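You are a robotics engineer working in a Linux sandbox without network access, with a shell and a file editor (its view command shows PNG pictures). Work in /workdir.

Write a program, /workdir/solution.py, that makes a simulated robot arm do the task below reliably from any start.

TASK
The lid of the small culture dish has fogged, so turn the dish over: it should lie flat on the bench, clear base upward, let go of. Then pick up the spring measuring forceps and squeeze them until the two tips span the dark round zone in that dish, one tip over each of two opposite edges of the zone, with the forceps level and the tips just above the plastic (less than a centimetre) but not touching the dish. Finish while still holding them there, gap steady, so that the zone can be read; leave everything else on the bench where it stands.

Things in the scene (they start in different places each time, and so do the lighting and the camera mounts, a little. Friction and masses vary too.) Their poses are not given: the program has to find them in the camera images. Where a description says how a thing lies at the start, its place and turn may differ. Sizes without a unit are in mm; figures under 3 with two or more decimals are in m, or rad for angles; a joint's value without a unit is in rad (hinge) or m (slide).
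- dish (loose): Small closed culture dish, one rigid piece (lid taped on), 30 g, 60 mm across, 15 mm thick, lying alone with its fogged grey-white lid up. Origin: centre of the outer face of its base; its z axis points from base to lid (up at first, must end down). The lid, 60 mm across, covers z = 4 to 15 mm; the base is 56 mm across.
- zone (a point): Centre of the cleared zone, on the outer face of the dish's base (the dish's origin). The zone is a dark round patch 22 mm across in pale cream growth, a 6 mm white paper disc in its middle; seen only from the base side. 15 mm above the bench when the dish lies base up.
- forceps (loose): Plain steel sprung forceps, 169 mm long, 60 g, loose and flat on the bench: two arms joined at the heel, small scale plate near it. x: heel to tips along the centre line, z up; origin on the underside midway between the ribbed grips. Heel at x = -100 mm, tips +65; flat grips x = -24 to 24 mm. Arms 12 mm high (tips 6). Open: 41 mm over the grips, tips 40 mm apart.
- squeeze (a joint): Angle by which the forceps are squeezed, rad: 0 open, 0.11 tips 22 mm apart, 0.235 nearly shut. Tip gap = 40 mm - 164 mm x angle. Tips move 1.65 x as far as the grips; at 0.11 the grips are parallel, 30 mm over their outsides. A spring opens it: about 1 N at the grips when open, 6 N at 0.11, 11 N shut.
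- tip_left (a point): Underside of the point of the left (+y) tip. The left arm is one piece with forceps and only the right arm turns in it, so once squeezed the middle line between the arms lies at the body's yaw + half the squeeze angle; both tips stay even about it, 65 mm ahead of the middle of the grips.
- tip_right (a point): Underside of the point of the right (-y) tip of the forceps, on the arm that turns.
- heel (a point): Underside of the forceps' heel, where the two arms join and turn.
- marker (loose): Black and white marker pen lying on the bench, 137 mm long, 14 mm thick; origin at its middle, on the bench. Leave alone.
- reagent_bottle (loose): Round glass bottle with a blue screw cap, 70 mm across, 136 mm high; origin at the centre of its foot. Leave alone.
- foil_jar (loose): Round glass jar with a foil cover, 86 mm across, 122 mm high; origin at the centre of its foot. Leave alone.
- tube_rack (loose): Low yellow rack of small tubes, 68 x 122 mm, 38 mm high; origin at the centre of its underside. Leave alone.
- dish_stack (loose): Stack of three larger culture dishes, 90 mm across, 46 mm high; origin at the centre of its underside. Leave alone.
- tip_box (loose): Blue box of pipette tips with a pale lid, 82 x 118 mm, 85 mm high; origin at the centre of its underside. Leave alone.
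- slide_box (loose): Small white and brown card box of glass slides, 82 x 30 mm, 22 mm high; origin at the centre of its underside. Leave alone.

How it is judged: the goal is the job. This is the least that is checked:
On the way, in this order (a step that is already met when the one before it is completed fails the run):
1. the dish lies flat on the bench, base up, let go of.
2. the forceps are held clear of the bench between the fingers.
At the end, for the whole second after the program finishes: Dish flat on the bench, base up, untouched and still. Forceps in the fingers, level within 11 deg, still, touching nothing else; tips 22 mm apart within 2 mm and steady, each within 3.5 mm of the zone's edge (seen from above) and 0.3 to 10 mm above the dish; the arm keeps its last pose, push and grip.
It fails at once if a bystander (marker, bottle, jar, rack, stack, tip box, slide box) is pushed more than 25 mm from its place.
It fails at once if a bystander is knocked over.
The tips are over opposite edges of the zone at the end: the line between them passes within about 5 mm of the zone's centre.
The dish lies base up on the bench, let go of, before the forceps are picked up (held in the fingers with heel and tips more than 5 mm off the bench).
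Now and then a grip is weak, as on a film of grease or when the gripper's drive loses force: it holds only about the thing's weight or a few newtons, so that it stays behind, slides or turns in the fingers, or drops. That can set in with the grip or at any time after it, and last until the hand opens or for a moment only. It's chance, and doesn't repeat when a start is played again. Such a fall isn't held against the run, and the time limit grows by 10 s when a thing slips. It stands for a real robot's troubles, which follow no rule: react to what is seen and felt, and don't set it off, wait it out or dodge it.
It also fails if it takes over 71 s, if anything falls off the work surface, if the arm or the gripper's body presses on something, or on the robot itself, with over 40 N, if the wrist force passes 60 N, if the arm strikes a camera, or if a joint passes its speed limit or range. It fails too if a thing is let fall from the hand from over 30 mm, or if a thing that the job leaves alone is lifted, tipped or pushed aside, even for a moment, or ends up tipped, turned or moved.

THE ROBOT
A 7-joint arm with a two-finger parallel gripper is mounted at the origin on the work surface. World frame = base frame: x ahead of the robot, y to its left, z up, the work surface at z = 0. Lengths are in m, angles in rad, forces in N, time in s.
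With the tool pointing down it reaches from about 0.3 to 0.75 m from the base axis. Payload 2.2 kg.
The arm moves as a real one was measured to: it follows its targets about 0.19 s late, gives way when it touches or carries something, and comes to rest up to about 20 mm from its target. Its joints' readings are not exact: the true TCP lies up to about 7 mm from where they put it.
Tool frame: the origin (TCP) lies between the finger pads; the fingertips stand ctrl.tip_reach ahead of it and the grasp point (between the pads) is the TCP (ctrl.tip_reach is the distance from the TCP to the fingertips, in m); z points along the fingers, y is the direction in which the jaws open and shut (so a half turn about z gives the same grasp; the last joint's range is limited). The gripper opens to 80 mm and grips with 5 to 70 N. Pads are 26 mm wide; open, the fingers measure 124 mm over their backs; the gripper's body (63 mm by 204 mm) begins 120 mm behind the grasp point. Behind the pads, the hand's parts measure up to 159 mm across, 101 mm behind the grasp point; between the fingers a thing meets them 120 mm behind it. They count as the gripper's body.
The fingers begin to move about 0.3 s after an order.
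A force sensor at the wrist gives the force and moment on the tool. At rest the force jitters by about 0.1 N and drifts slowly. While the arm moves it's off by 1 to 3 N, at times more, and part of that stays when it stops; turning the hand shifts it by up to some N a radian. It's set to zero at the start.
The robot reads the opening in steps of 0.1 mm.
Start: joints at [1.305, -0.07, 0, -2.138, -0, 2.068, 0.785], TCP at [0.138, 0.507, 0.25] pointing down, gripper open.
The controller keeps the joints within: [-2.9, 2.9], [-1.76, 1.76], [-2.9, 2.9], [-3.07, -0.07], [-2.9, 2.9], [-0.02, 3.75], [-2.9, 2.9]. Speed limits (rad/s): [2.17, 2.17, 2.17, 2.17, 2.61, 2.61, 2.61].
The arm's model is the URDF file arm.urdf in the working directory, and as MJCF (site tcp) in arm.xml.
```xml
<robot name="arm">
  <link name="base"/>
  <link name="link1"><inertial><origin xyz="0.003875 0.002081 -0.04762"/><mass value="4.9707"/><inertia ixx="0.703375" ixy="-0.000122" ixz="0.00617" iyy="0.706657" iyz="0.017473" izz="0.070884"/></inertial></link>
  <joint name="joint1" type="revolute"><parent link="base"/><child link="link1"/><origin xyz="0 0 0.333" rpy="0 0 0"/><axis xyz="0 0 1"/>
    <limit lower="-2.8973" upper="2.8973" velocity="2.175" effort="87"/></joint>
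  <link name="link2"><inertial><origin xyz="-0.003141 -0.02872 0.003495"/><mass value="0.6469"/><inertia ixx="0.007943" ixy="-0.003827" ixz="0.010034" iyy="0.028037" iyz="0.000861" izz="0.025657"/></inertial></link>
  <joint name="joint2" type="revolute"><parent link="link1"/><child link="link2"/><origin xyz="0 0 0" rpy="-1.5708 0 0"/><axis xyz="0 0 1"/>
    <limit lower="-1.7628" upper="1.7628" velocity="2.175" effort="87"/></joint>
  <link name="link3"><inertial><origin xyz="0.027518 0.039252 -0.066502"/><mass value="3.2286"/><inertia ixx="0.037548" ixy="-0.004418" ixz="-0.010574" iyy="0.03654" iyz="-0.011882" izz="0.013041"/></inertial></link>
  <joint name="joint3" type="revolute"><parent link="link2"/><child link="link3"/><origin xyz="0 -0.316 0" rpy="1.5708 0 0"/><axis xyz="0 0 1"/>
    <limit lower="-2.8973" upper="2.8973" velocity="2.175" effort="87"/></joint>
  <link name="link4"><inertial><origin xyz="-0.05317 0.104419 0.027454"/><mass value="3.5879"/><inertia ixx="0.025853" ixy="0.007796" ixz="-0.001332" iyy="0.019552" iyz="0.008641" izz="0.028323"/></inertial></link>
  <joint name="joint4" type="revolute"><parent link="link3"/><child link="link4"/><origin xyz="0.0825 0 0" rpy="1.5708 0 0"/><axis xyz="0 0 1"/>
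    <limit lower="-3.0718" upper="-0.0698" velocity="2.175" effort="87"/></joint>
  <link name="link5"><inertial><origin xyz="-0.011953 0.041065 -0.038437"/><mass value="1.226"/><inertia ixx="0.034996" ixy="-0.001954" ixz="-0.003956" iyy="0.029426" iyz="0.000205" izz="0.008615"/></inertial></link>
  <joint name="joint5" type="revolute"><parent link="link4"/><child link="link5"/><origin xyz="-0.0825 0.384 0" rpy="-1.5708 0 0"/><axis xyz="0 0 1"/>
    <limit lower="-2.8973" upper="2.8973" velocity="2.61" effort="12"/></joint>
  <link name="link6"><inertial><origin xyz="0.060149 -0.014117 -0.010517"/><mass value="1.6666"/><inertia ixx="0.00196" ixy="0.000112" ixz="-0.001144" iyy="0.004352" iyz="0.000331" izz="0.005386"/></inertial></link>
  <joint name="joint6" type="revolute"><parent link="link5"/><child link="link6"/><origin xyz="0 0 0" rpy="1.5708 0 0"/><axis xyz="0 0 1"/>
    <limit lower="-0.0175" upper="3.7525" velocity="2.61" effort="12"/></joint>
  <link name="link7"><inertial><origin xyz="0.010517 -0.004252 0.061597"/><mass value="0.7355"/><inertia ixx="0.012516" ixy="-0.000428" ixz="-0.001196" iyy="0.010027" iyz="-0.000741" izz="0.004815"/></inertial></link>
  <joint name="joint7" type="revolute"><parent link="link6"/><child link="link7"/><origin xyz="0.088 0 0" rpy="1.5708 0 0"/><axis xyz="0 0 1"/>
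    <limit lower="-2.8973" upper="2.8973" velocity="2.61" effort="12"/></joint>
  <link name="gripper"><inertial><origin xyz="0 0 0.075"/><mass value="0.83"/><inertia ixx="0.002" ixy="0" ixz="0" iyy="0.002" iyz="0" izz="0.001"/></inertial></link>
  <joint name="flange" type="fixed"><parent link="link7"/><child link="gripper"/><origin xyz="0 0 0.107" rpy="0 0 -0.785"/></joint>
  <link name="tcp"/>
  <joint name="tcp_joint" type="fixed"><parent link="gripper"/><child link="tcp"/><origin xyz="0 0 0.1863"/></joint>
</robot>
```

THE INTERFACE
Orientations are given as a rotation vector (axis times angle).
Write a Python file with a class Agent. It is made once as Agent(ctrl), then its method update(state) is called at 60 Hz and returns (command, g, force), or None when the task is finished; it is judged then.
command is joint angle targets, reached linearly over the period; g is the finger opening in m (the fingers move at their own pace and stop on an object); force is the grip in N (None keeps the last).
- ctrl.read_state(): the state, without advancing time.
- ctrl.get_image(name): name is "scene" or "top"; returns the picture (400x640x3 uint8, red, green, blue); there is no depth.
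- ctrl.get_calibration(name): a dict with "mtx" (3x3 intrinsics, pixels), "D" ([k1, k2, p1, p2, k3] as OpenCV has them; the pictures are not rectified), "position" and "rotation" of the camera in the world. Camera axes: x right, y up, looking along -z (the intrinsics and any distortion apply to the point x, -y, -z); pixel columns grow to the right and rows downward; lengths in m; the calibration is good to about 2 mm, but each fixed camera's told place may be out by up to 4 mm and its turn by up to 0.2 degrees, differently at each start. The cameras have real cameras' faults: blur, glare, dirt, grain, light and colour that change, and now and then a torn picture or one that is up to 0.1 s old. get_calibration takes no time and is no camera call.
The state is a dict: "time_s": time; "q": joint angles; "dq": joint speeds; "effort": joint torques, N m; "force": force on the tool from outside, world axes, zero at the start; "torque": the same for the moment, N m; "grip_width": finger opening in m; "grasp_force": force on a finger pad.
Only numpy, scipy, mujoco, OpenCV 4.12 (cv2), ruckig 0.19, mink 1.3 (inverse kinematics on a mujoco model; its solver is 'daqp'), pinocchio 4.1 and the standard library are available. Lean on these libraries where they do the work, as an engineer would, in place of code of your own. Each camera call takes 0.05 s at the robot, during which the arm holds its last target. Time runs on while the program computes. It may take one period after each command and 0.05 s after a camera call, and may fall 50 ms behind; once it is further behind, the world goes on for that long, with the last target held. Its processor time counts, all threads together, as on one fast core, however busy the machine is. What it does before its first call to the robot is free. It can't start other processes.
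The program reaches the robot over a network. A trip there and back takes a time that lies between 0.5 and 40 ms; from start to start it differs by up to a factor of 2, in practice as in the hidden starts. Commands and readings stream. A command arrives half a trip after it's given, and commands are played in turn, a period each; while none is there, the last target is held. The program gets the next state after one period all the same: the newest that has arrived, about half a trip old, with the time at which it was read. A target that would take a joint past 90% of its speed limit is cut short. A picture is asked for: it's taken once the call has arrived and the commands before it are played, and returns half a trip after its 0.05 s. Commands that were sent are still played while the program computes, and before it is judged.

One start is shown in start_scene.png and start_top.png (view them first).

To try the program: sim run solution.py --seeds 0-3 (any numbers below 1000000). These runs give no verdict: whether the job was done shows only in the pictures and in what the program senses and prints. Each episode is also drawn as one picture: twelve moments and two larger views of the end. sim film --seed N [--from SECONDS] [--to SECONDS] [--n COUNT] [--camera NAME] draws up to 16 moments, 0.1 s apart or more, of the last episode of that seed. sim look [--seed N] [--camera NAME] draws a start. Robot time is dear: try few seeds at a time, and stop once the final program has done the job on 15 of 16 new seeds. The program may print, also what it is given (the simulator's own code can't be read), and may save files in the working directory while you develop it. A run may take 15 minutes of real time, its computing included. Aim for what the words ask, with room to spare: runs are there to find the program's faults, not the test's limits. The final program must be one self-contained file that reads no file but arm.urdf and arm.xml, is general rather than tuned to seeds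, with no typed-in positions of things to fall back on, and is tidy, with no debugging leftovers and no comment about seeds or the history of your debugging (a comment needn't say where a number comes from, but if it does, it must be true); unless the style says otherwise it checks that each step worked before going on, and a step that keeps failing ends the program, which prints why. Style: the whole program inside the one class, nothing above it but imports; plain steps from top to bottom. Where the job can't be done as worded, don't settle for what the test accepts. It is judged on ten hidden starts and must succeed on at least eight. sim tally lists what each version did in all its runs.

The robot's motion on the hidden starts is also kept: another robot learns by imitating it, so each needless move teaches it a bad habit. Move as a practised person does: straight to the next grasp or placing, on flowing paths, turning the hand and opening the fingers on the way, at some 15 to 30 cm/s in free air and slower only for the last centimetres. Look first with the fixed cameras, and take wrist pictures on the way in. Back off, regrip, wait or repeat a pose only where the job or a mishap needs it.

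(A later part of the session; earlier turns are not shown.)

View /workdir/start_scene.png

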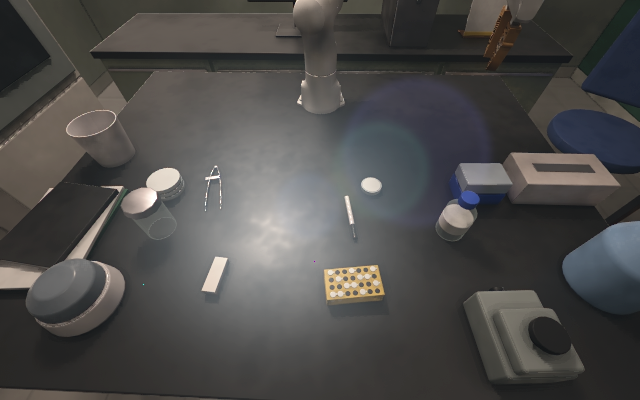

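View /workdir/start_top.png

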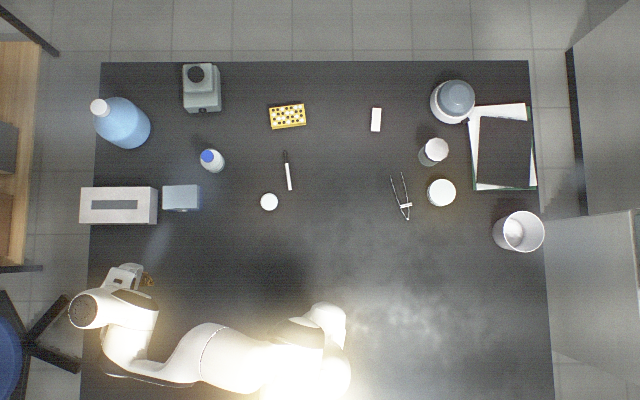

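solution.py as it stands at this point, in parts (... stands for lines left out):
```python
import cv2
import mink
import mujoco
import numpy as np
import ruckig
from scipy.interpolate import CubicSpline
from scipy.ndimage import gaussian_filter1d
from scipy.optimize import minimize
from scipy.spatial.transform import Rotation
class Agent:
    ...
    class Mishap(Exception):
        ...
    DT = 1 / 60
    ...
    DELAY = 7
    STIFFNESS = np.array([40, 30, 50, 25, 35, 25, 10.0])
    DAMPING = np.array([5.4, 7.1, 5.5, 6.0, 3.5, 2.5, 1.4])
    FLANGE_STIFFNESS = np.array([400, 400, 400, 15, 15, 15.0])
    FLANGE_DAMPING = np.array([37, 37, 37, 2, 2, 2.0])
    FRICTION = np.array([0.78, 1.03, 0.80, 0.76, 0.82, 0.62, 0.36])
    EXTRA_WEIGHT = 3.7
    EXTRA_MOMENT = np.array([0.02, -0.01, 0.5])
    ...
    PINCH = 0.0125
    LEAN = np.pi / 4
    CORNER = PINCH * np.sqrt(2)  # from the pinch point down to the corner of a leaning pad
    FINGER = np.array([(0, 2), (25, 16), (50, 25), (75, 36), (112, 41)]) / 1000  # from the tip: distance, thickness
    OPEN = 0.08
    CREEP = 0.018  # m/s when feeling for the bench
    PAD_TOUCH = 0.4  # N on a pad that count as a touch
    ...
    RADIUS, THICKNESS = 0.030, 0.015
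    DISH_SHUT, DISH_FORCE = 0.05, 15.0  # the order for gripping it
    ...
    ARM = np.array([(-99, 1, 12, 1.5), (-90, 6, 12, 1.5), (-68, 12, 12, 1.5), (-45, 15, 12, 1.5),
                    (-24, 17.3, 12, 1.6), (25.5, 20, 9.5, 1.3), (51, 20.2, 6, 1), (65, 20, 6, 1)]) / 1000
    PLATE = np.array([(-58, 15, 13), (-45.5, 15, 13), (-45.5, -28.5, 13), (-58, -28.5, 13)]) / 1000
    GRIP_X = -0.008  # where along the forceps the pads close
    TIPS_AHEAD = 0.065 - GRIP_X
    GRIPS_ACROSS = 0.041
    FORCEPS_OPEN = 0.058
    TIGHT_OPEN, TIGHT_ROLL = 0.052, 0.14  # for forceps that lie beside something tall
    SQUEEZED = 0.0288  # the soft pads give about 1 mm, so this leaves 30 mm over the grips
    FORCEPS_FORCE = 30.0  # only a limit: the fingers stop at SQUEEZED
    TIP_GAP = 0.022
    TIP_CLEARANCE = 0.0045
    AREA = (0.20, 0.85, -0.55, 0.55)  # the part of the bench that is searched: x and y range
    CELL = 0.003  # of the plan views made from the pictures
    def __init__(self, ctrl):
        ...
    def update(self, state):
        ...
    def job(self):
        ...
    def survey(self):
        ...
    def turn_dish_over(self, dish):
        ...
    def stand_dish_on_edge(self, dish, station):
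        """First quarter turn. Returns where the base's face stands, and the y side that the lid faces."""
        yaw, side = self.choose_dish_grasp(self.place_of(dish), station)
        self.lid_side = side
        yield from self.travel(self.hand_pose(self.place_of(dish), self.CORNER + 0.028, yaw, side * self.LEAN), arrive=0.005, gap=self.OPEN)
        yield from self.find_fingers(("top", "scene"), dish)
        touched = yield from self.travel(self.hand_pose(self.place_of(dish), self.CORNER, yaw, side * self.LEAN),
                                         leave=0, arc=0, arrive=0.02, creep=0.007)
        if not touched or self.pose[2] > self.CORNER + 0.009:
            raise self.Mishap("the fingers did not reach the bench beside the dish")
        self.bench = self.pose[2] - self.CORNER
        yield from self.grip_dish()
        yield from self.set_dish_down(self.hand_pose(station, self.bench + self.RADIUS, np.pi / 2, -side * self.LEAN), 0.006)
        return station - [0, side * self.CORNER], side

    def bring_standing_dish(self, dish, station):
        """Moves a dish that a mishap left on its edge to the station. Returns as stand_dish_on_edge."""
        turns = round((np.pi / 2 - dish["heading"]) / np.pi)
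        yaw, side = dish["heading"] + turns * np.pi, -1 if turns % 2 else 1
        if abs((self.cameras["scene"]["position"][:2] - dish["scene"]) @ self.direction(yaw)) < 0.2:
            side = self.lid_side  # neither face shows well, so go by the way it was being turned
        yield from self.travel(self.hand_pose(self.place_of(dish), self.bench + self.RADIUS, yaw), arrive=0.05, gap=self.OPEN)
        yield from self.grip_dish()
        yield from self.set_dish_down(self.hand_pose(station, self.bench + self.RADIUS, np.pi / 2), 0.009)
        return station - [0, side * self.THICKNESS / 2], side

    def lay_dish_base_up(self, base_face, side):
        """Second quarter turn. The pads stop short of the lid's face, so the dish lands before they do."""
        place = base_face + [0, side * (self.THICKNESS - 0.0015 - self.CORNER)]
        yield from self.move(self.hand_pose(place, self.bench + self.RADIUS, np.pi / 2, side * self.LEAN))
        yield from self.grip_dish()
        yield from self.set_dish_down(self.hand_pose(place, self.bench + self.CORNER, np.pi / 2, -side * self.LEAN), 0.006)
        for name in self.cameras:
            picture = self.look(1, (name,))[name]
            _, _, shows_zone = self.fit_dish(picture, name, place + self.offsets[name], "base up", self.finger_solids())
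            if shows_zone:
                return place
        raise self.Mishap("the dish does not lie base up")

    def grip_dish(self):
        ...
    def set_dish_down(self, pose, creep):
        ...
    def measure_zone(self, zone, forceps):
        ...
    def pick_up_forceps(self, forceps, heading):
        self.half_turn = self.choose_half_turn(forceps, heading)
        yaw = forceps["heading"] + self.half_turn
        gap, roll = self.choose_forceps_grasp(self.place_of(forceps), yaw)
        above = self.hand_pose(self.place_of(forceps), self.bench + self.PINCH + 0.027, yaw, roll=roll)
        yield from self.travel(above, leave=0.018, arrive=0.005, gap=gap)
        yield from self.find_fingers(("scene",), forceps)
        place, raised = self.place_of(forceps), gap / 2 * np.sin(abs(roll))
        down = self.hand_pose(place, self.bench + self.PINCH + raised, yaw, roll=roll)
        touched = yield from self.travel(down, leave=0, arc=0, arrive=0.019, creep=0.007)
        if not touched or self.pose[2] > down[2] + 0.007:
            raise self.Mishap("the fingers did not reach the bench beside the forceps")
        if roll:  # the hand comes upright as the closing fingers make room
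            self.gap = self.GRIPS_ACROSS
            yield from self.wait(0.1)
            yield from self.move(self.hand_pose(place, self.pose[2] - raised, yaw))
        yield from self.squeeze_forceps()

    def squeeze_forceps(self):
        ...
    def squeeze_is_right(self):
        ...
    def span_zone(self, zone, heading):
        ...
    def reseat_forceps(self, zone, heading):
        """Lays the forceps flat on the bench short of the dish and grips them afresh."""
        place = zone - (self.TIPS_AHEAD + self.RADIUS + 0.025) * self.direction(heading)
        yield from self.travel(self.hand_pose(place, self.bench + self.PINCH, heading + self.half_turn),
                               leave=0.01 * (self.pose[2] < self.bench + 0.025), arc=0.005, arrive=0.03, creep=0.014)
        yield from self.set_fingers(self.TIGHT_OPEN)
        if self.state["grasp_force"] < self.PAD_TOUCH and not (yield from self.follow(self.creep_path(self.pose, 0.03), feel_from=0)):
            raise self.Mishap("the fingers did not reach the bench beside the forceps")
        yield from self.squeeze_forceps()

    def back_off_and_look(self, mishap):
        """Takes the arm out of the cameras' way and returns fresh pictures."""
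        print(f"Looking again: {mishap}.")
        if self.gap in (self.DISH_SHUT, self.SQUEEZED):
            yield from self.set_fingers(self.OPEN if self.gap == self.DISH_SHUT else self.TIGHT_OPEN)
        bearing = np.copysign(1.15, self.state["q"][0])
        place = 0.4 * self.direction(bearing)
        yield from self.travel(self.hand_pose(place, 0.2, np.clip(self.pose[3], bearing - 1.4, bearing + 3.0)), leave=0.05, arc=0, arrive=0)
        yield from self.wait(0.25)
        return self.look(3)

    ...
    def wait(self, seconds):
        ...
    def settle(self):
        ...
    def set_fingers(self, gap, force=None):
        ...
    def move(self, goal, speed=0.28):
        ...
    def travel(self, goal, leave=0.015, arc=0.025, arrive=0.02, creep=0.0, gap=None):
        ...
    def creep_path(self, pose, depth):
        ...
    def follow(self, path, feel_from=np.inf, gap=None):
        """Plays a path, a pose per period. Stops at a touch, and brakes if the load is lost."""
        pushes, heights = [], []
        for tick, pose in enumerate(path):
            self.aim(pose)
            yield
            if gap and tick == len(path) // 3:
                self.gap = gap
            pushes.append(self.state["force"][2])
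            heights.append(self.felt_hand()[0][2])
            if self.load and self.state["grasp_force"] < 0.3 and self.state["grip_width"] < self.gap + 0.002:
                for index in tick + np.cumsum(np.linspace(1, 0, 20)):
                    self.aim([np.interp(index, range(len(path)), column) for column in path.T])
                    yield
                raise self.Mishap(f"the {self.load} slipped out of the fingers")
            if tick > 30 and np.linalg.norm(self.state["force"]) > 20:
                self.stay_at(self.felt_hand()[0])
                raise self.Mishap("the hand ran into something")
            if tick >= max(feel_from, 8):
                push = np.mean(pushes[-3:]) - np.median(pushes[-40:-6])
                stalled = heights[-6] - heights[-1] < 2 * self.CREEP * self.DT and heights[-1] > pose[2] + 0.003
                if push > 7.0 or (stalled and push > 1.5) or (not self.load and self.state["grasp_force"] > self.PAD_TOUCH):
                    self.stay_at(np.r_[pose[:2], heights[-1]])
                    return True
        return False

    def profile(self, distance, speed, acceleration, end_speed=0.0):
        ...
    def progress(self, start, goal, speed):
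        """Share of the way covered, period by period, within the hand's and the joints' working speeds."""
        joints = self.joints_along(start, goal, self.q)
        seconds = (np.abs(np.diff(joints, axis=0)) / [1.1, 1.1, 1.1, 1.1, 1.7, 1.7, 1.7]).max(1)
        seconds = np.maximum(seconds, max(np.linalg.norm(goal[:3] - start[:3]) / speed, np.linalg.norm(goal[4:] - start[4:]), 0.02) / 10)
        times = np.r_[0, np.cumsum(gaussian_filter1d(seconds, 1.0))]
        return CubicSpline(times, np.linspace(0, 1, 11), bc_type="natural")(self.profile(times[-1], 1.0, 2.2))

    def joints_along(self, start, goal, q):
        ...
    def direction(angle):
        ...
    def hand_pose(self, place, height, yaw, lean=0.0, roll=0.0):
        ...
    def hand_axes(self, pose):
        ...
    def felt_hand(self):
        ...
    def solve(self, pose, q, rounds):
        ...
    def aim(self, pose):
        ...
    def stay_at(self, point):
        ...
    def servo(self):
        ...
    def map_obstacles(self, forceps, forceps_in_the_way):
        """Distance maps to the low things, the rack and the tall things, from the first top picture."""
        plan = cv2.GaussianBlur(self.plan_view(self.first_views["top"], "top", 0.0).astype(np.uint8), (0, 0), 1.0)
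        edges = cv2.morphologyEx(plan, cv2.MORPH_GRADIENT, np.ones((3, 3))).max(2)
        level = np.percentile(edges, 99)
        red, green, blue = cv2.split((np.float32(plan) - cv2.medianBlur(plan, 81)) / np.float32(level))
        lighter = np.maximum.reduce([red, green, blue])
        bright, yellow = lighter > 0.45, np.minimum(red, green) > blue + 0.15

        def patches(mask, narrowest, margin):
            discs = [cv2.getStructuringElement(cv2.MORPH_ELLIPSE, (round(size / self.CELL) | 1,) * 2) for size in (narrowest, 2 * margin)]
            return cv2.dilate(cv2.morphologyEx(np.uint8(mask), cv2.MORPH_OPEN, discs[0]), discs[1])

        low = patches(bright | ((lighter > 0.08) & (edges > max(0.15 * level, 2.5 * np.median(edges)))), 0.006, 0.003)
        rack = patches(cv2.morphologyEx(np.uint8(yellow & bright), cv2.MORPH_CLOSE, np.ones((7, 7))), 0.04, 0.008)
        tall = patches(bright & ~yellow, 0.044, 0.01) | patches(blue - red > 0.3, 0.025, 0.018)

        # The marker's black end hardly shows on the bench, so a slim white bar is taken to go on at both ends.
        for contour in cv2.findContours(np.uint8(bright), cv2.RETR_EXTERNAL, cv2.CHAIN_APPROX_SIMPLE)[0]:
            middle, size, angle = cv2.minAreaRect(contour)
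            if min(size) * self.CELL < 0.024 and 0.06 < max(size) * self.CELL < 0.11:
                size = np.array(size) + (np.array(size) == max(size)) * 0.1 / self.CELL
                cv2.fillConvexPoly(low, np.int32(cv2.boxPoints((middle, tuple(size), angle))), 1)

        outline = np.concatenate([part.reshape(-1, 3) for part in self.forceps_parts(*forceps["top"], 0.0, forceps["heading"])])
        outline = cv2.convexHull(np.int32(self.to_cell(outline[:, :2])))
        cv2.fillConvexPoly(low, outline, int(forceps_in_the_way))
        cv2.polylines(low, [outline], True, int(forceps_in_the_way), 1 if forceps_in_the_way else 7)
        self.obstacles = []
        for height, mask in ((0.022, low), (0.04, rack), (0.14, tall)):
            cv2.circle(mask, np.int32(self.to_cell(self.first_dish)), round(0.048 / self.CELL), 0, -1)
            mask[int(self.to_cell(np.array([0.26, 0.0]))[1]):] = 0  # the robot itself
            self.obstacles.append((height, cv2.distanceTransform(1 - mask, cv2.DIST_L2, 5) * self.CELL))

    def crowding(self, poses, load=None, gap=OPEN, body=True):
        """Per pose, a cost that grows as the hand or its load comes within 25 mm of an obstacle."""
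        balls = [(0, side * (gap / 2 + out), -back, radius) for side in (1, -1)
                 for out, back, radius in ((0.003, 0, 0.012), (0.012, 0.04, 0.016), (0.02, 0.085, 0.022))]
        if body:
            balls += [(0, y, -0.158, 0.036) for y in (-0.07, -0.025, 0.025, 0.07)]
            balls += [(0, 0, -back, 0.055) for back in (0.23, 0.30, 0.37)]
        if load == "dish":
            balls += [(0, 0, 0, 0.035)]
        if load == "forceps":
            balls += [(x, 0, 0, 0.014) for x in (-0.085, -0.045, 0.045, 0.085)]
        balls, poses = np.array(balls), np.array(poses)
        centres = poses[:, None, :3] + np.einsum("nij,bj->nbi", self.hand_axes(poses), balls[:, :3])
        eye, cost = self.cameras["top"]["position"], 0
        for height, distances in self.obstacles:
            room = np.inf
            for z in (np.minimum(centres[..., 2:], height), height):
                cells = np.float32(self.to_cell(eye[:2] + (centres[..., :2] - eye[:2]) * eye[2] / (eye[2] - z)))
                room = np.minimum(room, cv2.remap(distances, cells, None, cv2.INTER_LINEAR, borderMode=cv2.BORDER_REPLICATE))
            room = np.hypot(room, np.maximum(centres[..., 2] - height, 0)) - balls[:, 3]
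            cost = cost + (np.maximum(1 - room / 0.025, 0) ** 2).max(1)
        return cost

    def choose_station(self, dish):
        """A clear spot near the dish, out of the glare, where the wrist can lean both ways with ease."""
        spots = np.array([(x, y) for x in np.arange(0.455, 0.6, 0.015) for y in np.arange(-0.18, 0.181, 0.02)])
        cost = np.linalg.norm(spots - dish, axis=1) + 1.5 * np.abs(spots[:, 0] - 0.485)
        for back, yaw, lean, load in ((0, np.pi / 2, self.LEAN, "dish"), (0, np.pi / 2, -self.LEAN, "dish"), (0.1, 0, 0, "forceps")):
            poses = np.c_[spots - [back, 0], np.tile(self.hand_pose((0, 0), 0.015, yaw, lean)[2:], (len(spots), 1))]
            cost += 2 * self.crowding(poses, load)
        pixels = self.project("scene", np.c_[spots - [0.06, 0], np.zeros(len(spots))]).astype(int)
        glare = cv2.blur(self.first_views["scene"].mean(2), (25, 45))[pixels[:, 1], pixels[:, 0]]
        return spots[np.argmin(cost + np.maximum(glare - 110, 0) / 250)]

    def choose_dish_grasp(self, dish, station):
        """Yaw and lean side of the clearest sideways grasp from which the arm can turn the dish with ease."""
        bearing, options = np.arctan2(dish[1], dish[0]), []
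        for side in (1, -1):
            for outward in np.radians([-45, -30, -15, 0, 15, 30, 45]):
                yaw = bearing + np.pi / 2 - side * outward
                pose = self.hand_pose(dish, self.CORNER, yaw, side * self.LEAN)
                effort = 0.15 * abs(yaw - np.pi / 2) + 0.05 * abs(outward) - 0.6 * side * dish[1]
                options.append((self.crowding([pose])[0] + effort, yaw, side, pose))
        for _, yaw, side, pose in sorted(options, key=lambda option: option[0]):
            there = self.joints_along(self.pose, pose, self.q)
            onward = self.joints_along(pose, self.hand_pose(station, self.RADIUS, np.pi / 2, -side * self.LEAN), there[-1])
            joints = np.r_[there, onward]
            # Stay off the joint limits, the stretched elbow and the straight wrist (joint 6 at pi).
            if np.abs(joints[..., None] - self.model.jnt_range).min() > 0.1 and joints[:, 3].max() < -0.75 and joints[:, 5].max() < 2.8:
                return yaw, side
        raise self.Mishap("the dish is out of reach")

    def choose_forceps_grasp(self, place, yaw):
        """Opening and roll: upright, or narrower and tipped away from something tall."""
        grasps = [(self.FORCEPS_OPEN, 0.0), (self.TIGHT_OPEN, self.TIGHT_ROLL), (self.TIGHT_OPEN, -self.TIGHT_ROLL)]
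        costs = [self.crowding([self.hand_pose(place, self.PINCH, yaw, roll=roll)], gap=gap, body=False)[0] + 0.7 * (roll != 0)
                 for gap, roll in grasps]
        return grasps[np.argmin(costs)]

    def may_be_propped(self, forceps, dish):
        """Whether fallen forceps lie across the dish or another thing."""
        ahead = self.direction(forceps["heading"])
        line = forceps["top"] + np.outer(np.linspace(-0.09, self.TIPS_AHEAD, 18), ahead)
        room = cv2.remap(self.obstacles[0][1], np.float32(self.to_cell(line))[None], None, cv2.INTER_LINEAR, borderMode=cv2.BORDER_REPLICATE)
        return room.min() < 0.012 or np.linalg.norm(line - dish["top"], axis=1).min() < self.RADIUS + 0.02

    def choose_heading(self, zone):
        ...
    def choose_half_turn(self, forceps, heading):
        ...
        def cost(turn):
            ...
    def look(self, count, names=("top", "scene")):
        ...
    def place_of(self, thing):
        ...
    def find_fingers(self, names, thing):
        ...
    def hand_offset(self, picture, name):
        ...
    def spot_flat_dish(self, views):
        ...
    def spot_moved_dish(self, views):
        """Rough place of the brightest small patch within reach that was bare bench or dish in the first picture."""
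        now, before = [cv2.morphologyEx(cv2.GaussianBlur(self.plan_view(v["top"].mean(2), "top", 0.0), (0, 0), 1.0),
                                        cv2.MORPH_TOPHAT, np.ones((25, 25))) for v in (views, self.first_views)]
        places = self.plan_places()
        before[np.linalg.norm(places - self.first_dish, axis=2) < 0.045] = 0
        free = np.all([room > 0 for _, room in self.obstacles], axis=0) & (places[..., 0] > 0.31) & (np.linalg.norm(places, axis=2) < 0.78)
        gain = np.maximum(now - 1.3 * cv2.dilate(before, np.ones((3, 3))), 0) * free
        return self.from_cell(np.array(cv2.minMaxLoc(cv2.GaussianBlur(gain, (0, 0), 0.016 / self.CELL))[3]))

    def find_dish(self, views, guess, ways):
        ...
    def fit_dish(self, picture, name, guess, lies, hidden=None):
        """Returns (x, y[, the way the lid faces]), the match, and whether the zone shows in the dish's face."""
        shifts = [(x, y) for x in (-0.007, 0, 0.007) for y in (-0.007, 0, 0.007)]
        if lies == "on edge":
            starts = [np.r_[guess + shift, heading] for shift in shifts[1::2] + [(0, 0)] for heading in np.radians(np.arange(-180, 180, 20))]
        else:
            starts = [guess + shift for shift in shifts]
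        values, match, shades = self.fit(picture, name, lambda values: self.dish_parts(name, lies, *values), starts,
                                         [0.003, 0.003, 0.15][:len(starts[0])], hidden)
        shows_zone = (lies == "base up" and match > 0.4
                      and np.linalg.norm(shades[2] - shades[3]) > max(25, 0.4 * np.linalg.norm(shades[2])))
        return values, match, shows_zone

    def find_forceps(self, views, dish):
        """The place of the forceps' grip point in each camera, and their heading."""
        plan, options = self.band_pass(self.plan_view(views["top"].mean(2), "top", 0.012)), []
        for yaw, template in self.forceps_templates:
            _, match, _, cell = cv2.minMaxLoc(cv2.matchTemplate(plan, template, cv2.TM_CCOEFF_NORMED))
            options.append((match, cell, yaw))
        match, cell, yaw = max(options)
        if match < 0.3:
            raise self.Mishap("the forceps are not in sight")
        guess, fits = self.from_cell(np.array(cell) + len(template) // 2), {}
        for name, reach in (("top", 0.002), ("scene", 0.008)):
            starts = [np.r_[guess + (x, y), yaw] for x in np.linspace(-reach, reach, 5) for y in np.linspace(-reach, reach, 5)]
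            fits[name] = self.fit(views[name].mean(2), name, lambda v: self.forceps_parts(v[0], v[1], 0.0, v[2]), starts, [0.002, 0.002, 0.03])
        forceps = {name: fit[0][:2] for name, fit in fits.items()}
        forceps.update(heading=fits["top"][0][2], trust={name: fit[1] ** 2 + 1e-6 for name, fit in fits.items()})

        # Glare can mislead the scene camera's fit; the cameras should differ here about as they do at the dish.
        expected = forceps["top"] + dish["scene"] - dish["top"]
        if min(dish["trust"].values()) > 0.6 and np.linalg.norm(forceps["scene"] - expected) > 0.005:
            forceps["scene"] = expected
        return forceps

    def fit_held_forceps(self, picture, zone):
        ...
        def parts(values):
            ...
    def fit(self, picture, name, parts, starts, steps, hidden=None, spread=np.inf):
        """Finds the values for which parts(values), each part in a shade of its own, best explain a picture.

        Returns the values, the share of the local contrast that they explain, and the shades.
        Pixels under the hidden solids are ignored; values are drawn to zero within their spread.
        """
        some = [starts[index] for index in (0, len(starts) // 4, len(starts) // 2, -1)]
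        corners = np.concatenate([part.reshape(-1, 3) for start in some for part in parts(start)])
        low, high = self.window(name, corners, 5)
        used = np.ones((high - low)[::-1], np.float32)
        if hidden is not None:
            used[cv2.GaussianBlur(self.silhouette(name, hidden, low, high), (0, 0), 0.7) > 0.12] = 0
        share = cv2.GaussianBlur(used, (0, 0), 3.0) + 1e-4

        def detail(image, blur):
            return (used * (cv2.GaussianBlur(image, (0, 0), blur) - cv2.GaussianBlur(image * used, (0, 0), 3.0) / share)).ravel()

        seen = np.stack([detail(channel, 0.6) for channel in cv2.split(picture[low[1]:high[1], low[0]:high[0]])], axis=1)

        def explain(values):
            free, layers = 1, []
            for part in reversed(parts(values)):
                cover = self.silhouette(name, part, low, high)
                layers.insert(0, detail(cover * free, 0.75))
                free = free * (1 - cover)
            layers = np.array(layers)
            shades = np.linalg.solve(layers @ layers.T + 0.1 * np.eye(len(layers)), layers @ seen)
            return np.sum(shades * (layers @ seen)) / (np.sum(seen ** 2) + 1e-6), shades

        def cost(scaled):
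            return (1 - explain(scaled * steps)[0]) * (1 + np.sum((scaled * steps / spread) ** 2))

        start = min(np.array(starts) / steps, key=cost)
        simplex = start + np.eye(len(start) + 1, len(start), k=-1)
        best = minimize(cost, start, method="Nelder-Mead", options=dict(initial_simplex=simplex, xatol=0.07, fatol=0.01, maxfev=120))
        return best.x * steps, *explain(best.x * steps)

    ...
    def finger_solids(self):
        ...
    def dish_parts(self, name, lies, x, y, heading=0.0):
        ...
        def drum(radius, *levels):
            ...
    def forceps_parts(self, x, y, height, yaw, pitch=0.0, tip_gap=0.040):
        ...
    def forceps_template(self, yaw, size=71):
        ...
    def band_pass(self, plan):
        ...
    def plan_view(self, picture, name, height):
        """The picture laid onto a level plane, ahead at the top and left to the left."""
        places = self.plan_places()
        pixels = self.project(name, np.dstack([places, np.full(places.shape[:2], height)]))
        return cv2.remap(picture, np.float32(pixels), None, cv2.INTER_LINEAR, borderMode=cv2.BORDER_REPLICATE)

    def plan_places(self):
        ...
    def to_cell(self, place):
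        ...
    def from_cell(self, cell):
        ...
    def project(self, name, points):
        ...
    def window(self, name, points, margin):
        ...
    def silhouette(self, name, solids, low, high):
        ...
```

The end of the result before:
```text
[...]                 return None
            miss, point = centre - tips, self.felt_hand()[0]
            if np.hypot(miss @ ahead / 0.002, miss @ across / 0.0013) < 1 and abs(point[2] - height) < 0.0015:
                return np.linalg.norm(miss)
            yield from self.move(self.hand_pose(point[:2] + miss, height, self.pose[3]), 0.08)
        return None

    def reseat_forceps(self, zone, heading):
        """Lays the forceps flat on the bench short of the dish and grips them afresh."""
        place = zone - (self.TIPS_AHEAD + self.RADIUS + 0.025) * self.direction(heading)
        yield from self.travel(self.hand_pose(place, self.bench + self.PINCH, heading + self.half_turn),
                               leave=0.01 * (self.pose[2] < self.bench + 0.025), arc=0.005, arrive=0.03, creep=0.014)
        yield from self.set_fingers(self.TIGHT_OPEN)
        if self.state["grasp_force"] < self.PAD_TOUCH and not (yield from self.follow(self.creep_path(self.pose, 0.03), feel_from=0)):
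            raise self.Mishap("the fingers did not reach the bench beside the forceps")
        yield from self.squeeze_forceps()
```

```bash
cd /workdir; python - <<'E'
s=open('solution.py').read()
def rep(a,b):
    global s
    assert s.count(a)==1,(s.count(a),a)
    s=s.replace(a,b)
N="\n        "
rep("The pads stop short of the lid's face, so the dish lands before they do.","The pads stop just short of the lid's face, which will be the underside.")
rep("self.CORNER + 0.009:","self.CORNER + 0.011:"); rep("down[2] + 0.007:","down[2] + 0.008:")
rep("yield from self.travel(self.hand_pose(self.place_of(dish), self.CORNER + 0.028, yaw, side * self.LEAN), arrive=0.005, gap=self.OPEN)","above = self.hand_pose(self.place_of(dish), self.CORNER + 0.028, yaw, side * self.LEAN)"+N+"yield from self.travel(above, arrive=0.005, gap=self.OPEN)")
rep("""touched = yield from self.travel(self.hand_pose(self.place_of(dish), self.CORNER, yaw, side * self.LEAN),
                                         leave=0,""","down = self.hand_pose(self.place_of(dish), self.CORNER, yaw, side * self.LEAN)"+N+"touched = yield from self.travel(down, leave=0,")
rep("yield from self.set_dish_down(self.hand_pose(station, self.bench + self.RADIUS, np.pi / 2, -side * self.LEAN), 0.006)","standing = self.hand_pose(station, self.bench + self.RADIUS, np.pi / 2, -side * self.LEAN)"+N+"yield from self.set_dish_down(standing, creep=0.006)")
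rep("yield from self.travel(self.hand_pose(self.place_of(dish), self.bench + self.RADIUS, yaw), arrive=0.05, gap=self.OPEN)","around = self.hand_pose(self.place_of(dish), self.bench + self.RADIUS, yaw)"+N+"yield from self.travel(around, arrive=0.05, gap=self.OPEN)")
rep("np.pi / 2), 0.009)","np.pi / 2), creep=0.009)")
rep("yield from self.set_dish_down(self.hand_pose(place, self.bench + self.CORNER, np.pi / 2, -side * self.LEAN), 0.006)","lying = self.hand_pose(place, self.bench + self.CORNER, np.pi / 2, -side * self.LEAN)"+N+"yield from self.set_dish_down(lying, creep=0.006)")
rep("""if self.state["grasp_force"] < self.PAD_TOUCH and not (yield from self.follow(self.creep_path(self.pose, 0.03), feel_from=0)):
            raise""","""if self.state["grasp_force"] < self.PAD_TOUCH:
            touched = yield from self.follow(self.creep_path(self.pose, 0.03), feel_from=0)
            if not touched:
                raise""")
rep("""        place = 0.4 * self.direction(bearing)
        yield from self.travel(self.hand_pose(place, 0.2, np.clip(self.pose[3], bearing - 1.4, bearing + 3.0)), leave=0.05, arc=0, arrive=0)""","""        aside = self.hand_pose(0.4 * self.direction(bearing), 0.2, np.clip(self.pose[3], bearing - 1.4, bearing + 3.0))
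        yield from self.travel(aside, leave=0.05, arc=0, arrive=0)""")
rep("""                if push > 7.0 or (stalled and push > 1.5) or (not self.load and self.state["grasp_force"] > self.PAD_TOUCH):""","""                pads_touch = not self.load and self.state["grasp_force"] > self.PAD_TOUCH
                if pads_touch or push > 7.0 or (stalled and push > 1.5):""")
rep("seconds = np.maximum(seconds, max(np.linalg.norm(goal[:3] - start[:3]) / speed, np.linalg.norm(goal[4:] - start[4:]), 0.02) / 10)","distance, leaning = np.linalg.norm(goal[:3] - start[:3]), np.linalg.norm(goal[4:] - start[4:])"+N+"seconds = np.maximum(seconds, max(distance / speed, leaning, 0.02) / 10)")
rep("discs = [cv2.getStructuringElement(cv2.MORPH_ELLIPSE, (round(size / self.CELL) | 1,) * 2) for size","discs = [cv2.getStructuringElement(cv2.MORPH_ELLIPSE, (round(size / self.CELL) | 1,) * 2)\n                     for size")
rep("""outline = np.concatenate([part.reshape(-1, 3) for part in self.forceps_parts(*forceps["top"], 0.0, forceps["heading"])])
        outline = cv2.convexHull(np.int32(self.to_cell(outline[:, :2])))""","""parts = self.forceps_parts(*forceps["top"], 0.0, forceps["heading"])
        outline = cv2.convexHull(np.int32(self.to_cell(np.concatenate([part.reshape(-1, 3) for part in parts])[:, :2])))""")
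rep("""                cells = np.float32(self.to_cell(eye[:2] + (centres[..., :2] - eye[:2]) * eye[2] / (eye[2] - z)))
                room = np.minimum(room, cv2.remap(distances, cells, None, cv2.INTER_LINEAR, borderMode=cv2.BORDER_REPLICATE))""","""                seen_at = eye[:2] + (centres[..., :2] - eye[:2]) * eye[2] / (eye[2] - z)
                room = np.minimum(room, self.sample(distances, self.to_cell(seen_at)))""")
rep("cv2.remap(self.obstacles[0][1], np.float32(self.to_cell(line))[None], None, cv2.INTER_LINEAR, borderMode=cv2.BORDER_REPLICATE)","self.sample(self.obstacles[0][1], self.to_cell(line)[None])")
rep("return cv2.remap(picture, np.float32(pixels), None, cv2.INTER_LINEAR, borderMode=cv2.BORDER_REPLICATE)","""return self.sample(picture, pixels)

    @staticmethod
    def sample(picture, pixels):
        return cv2.remap(picture, np.float32(pixels), None, cv2.INTER_LINEAR, borderMode=cv2.BORDER_REPLICATE)""")
rep("""        for back, yaw, lean, load in ((0, np.pi / 2, self.LEAN, "dish"), (0, np.pi / 2, -self.LEAN, "dish"), (0.1, 0, 0, "forceps")):""","""        uses = (0, np.pi / 2, self.LEAN, "dish"), (0, np.pi / 2, -self.LEAN, "dish"), (0.1, 0, 0, "forceps")
        for back, yaw, lean, load in uses:""")
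rep("if np.abs(joints[..., None] - self.model.jnt_range).min() > 0.1 and","margin = np.abs(joints[..., None] - self.model.jnt_range).min()\n            if margin > 0.1 and")
rep("body=False)[0] + 0.7 * (roll != 0)\n                 for gap","body=False)[0]\n                 + 0.7 * (roll != 0) for gap")
rep("free = np.all([room > 0 for _, room in self.obstacles], axis=0) & (places","free = np.all([room > 0 for _, room in self.obstacles], axis=0)"+N+"free &= (places")
rep("shifts[1::2] + [(0, 0)] for heading","shifts[1::2] + [(0, 0)]\n                      for heading")
rep("lambda v: self.forceps_parts(v[0], v[1], 0.0, v[2]), starts, [0.002","lambda v: self.forceps_parts(v[0], v[1], 0.0, v[2]),\n                                  starts, [0.002")
rep("""best = minimize(cost, start, method="Nelder-Mead", options=dict(initial_simplex=simplex, xatol=0.07, fatol=0.01, maxfev=120))""","options = dict(initial_simplex=simplex, xatol=0.07, fatol=0.01, maxfev=120)"+N+"""best = minimize(cost, start, method="Nelder-Mead", options=options)""")
open('solution.py','w').write(s)
E
sed -n 305,420p solution.py; sim run solution.py --seeds 200-207 | grep -v printed
```

```text
                raise self.Mishap("the fingers did not reach the bench beside the forceps")
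        yield from self.squeeze_forceps()

    def back_off_and_look(self, mishap):
        """Takes the arm out of the cameras' way and returns fresh pictures."""
        print(f"Looking again: {mishap}.")
        if self.gap in (self.DISH_SHUT, self.SQUEEZED):
            yield from self.set_fingers(self.OPEN if self.gap == self.DISH_SHUT else self.TIGHT_OPEN)
        bearing = np.copysign(1.15, self.state["q"][0])
        aside = self.hand_pose(0.4 * self.direction(bearing), 0.2, np.clip(self.pose[3], bearing - 1.4, bearing + 3.0))
        yield from self.travel(aside, leave=0.05, arc=0, arrive=0)
        yield from self.wait(0.25)
        return self.look(3)

    # ------------------------------------------------------------------ moving

    def wait(self, seconds):
        for _ in range(round(seconds / self.DT)):
            yield

    def settle(self):
        yield from self.wait(self.DELAY * self.DT)
        for _ in range(40):
            if np.linalg.norm(self.felt_hand()[0] - self.pose[:3]) < 0.001 and np.abs(self.state["dq"]).max() < 0.01:
                return
            yield

    def set_fingers(self, gap, force=None):
        """Orders an opening and waits until the fingers have stopped."""
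        self.gap, self.force, self.load = gap, force or self.force, None
        yield from self.wait(0.42)
        widths = []
        while len(widths) < 6 or (np.ptp(widths[-6:]) > 0.0002 and len(widths) < 90):
            widths.append(self.state["grip_width"])
            yield

    def move(self, goal, speed=0.28):
        """Moves the pinch point straight to a pose."""
        shares = self.progress(self.pose, goal, speed)
        yield from self.follow(self.pose + np.outer(shares, goal - self.pose))

    def travel(self, goal, leave=0.015, arc=0.025, arrive=0.02, creep=0.0, gap=None):
        """Rises, crosses and sinks in one flowing move, only as high as the things on the way need.

        The first `leave` and the last `arrive` of height are straight up and down. With `creep`,
        that last stretch is slow and ends at the first touch; returns whether there was one.
        """
        start = self.pose
        leave = np.clip(0.1 - start[2], 0, leave)
        lowest = max(start[2] + leave + arc * (leave > 0), goal[2] + arrive + arc) + 1e-4
        shares = self.progress(start, goal, 0.26)
        options = []
        for extra in (0, 0.02, 0.045, 0.08, 0.13) if arc else (0,):
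            apex = lowest + extra
            rise = self.profile(apex - start[2], 0.18, 0.7)
            for sinking, steeper in ((0.17, 0), (0.17, 0.6 * extra), (0.08, 0)):
                sink = self.profile(apex - goal[2] - creep, sinking, 3 * sinking, self.CREEP * (creep > 0))
                cross_at = np.searchsorted(rise, leave + steeper * (self.load == "forceps"))
                sink_at = max(len(rise), cross_at + len(shares) - np.searchsorted(sink, apex - goal[2] - arrive - steeper))
                ticks = np.arange(sink_at + len(sink))
                path = start + np.outer(np.interp(ticks - cross_at, range(len(shares)), shares, left=0), goal - start)
                path[:, 2] = (start[2] + np.interp(ticks, range(len(rise)), rise)
                              - np.interp(ticks - sink_at, range(len(sink)), sink, left=0))
                crowding = self.crowding(path[::6], self.load, gap or self.gap).sum()
                length = np.linalg.norm(np.diff(path[:, :3], axis=0), axis=1).sum()
                options.append((crowding + 12 * length + 0.5 * len(path) * self.DT, path))
        path = min(options, key=lambda option: option[0])[1]
        if not creep:
            return (yield from self.follow(path, gap=gap))
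        feel_from = np.nonzero(path[:, 2] >= min(goal[2] + arrive, path[:, 2].max()))[0][-1]
        return (yield from self.follow(np.r_[path, self.creep_path(path[-1], creep + 0.013)], feel_from))

    def creep_path(self, pose, depth):
        step = self.CREEP * self.DT
        return pose - np.outer(np.arange(step, depth, step), [0, 0, 1, 0, 0, 0])

    def follow(self, path, feel_from=np.inf, gap=None):
        """Plays a path, a pose per period. Stops at a touch, and brakes if the load is lost."""
        pushes, heights = [], []
        for tick, pose in enumerate(path):
            self.aim(pose)
            yield
            if gap and tick == len(path) // 3:
                self.gap = gap
            pushes.append(self.state["force"][2])
            heights.append(self.felt_hand()[0][2])
            if self.load and self.state["grasp_force"] < 0.3 and self.state["grip_width"] < self.gap + 0.002:
                for index in tick + np.cumsum(np.linspace(1, 0, 20)):
                    self.aim([np.interp(index, range(len(path)), column) for column in path.T])
                    yield
                raise self.Mishap(f"the {self.load} slipped out of the fingers")
            if tick > 30 and np.linalg.norm(self.state["force"]) > 20:
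                self.stay_at(self.felt_hand()[0])
                raise self.Mishap("the hand ran into something")
            if tick >= max(feel_from, 8):
                push = np.mean(pushes[-3:]) - np.median(pushes[-40:-6])
                stalled = heights[-6] - heights[-1] < 2 * self.CREEP * self.DT and heights[-1] > pose[2] + 0.003
                pads_touch = not self.load and self.state["grasp_force"] > self.PAD_TOUCH
                if pads_touch or push > 7.0 or (stalled and push > 1.5):
                    self.stay_at(np.r_[pose[:2], heights[-1]])
                    return True
        return False

    def profile(self, distance, speed, acceleration, end_speed=0.0):
        """Distance covered, period by period, in a jerk-limited move."""
        request, motion = ruckig.InputParameter(1), ruckig.Trajectory(1)
        request.current_position, request.target_position = [0.0], [max(distance, 1e-6)]
        request.target_velocity, request.max_velocity = [end_speed], [speed]
        request.max_acceleration, request.max_jerk = [acceleration], [6 * acceleration]
        ruckig.Ruckig(1).calculate(request, motion)
        return np.array([motion.at_time(t)[0][0] for t in np.arange(motion.duration, 0, -self.DT)[::-1]])

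    def progress(self, start, goal, speed):
        """Share of the way covered, period by period, within the hand's and the joints' working speeds."""
        joints = self.joints_along(start, goal, self.q)
        seconds = (np.abs(np.diff(joints, axis=0)) / [1.1, 1.1, 1.1, 1.1, 1.7, 1.7, 1.7]).max(1)
seed 200: ran (51.58 s, 1.21 s of it while the program computed)
  peaks (forces smoothed over 0.04 s; joint_speed as a share of its limit): {'wrist_N': 5.93, 'joint_speed': 0.7}
    Looking again: the fingers missed the forceps' grips.
    Looking again: the fingers missed the forceps' grips.
    Looking again: the fingers missed the forceps' grips.
    Stopped: the tips could not be brought over the zone: the fingers missed the forceps' grips.
seed 201: ran (28.88 s, 0.43 s of it while the program computed)
  peaks (forces smoothed over 0.04 s; joint_speed as a share of its limit): {'wrist_N': 4.71, 'joint_speed': 0.72}
    Done: the dish lies base up and the tips span the zone, 1.0 mm off its centre by the camera.
seed 202: ran (37.21 s, 0.65 s of it while the program computed)
  peaks (forces smoothed over 0.04 s; joint_speed as a share of its limit): {'wrist_N': 4.33, 'joint_speed': 0.72}
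    Looking again: the dish slipped out of the fingers.
    Done: the dish lies base up and the tips span the zone, 1.3 mm off its centre by the camera.
seed 203: stopped at 71.00 s: out of time (71.0 s, 0.79 s of it while the program computed)
  peaks (forces smoothed over 0.04 s; joint_speed as a share of its limit): {'wrist_N': 8.46, 'joint_speed': 0.73}
    The forceps do not sit right in the fingers: laying them down to grip them again.
    The forceps do not sit right in the fingers: laying them down to grip them again.
    Looking again: the forceps will not sit right in the fingers.
    The forceps do not sit right in the fingers: laying them down to grip them again.
    The forceps do not sit right in the fingers: laying them down to grip them again.
    Looking again: the forceps will not sit right in the fingers.
    The forceps do not sit right in the fingers: laying them down to grip them again.
    The forceps do not sit right in the fingers: laying them down to grip them again.
seed 204: ran (28.95 s, 0.47 s of it while the program computed)
  peaks (forces smoothed over 0.04 s; joint_speed as a share of its limit): {'wrist_N': 5.75, 'joint_speed': 0.72}
    Done: the dish lies base up and the tips span the zone, 0.9 mm off its centre by the camera.
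seed 205: ran (28.6 s, 0.51 s of it while the program computed)
  peaks (forces smoothed over 0.04 s; joint_speed as a share of its limit): {'wrist_N': 5.68, 'joint_speed': 0.72}
    Done: the dish lies base up and the tips span the zone, 1.0 mm off its centre by the camera.
seed 206: ran (27.53 s, 0.47 s of it while the program computed)
  peaks (forces smoothed over 0.04 s; joint_speed as a share of its limit): {'wrist_N': 5.97, 'joint_speed': 0.73}
    Done: the dish lies base up and the tips span the zone, 0.8 mm off its centre by the camera.
seed 207: ran (26.57 s, 0.46 s of it while the program computed)
  peaks (forces smoothed over 0.04 s; joint_speed as a share of its limit): {'wrist_N': 6.35, 'joint_speed': 0.72}
    Done: the dish lies base up and the tips span the zone, 0.4 mm off its centre by the camera.
seed 200 drawn, picture: /workdir/pics/film_92_200.png
seed 201 drawn, picture: /workdir/pics/film_92_201.png
seed 202 drawn, picture: /workdir/pics/film_92_202.png
seed 203 drawn, picture: /workdir/pics/film_92_203.png
seed 204 drawn, picture: /workdir/pics/film_92_204.png
seed 205 drawn, picture: /workdir/pics/film_92_205.png
seed 206 drawn, picture: /workdir/pics/film_92_206.png
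seed 207 drawn, picture: /workdir/pics/film_92_207.png
8 run
```

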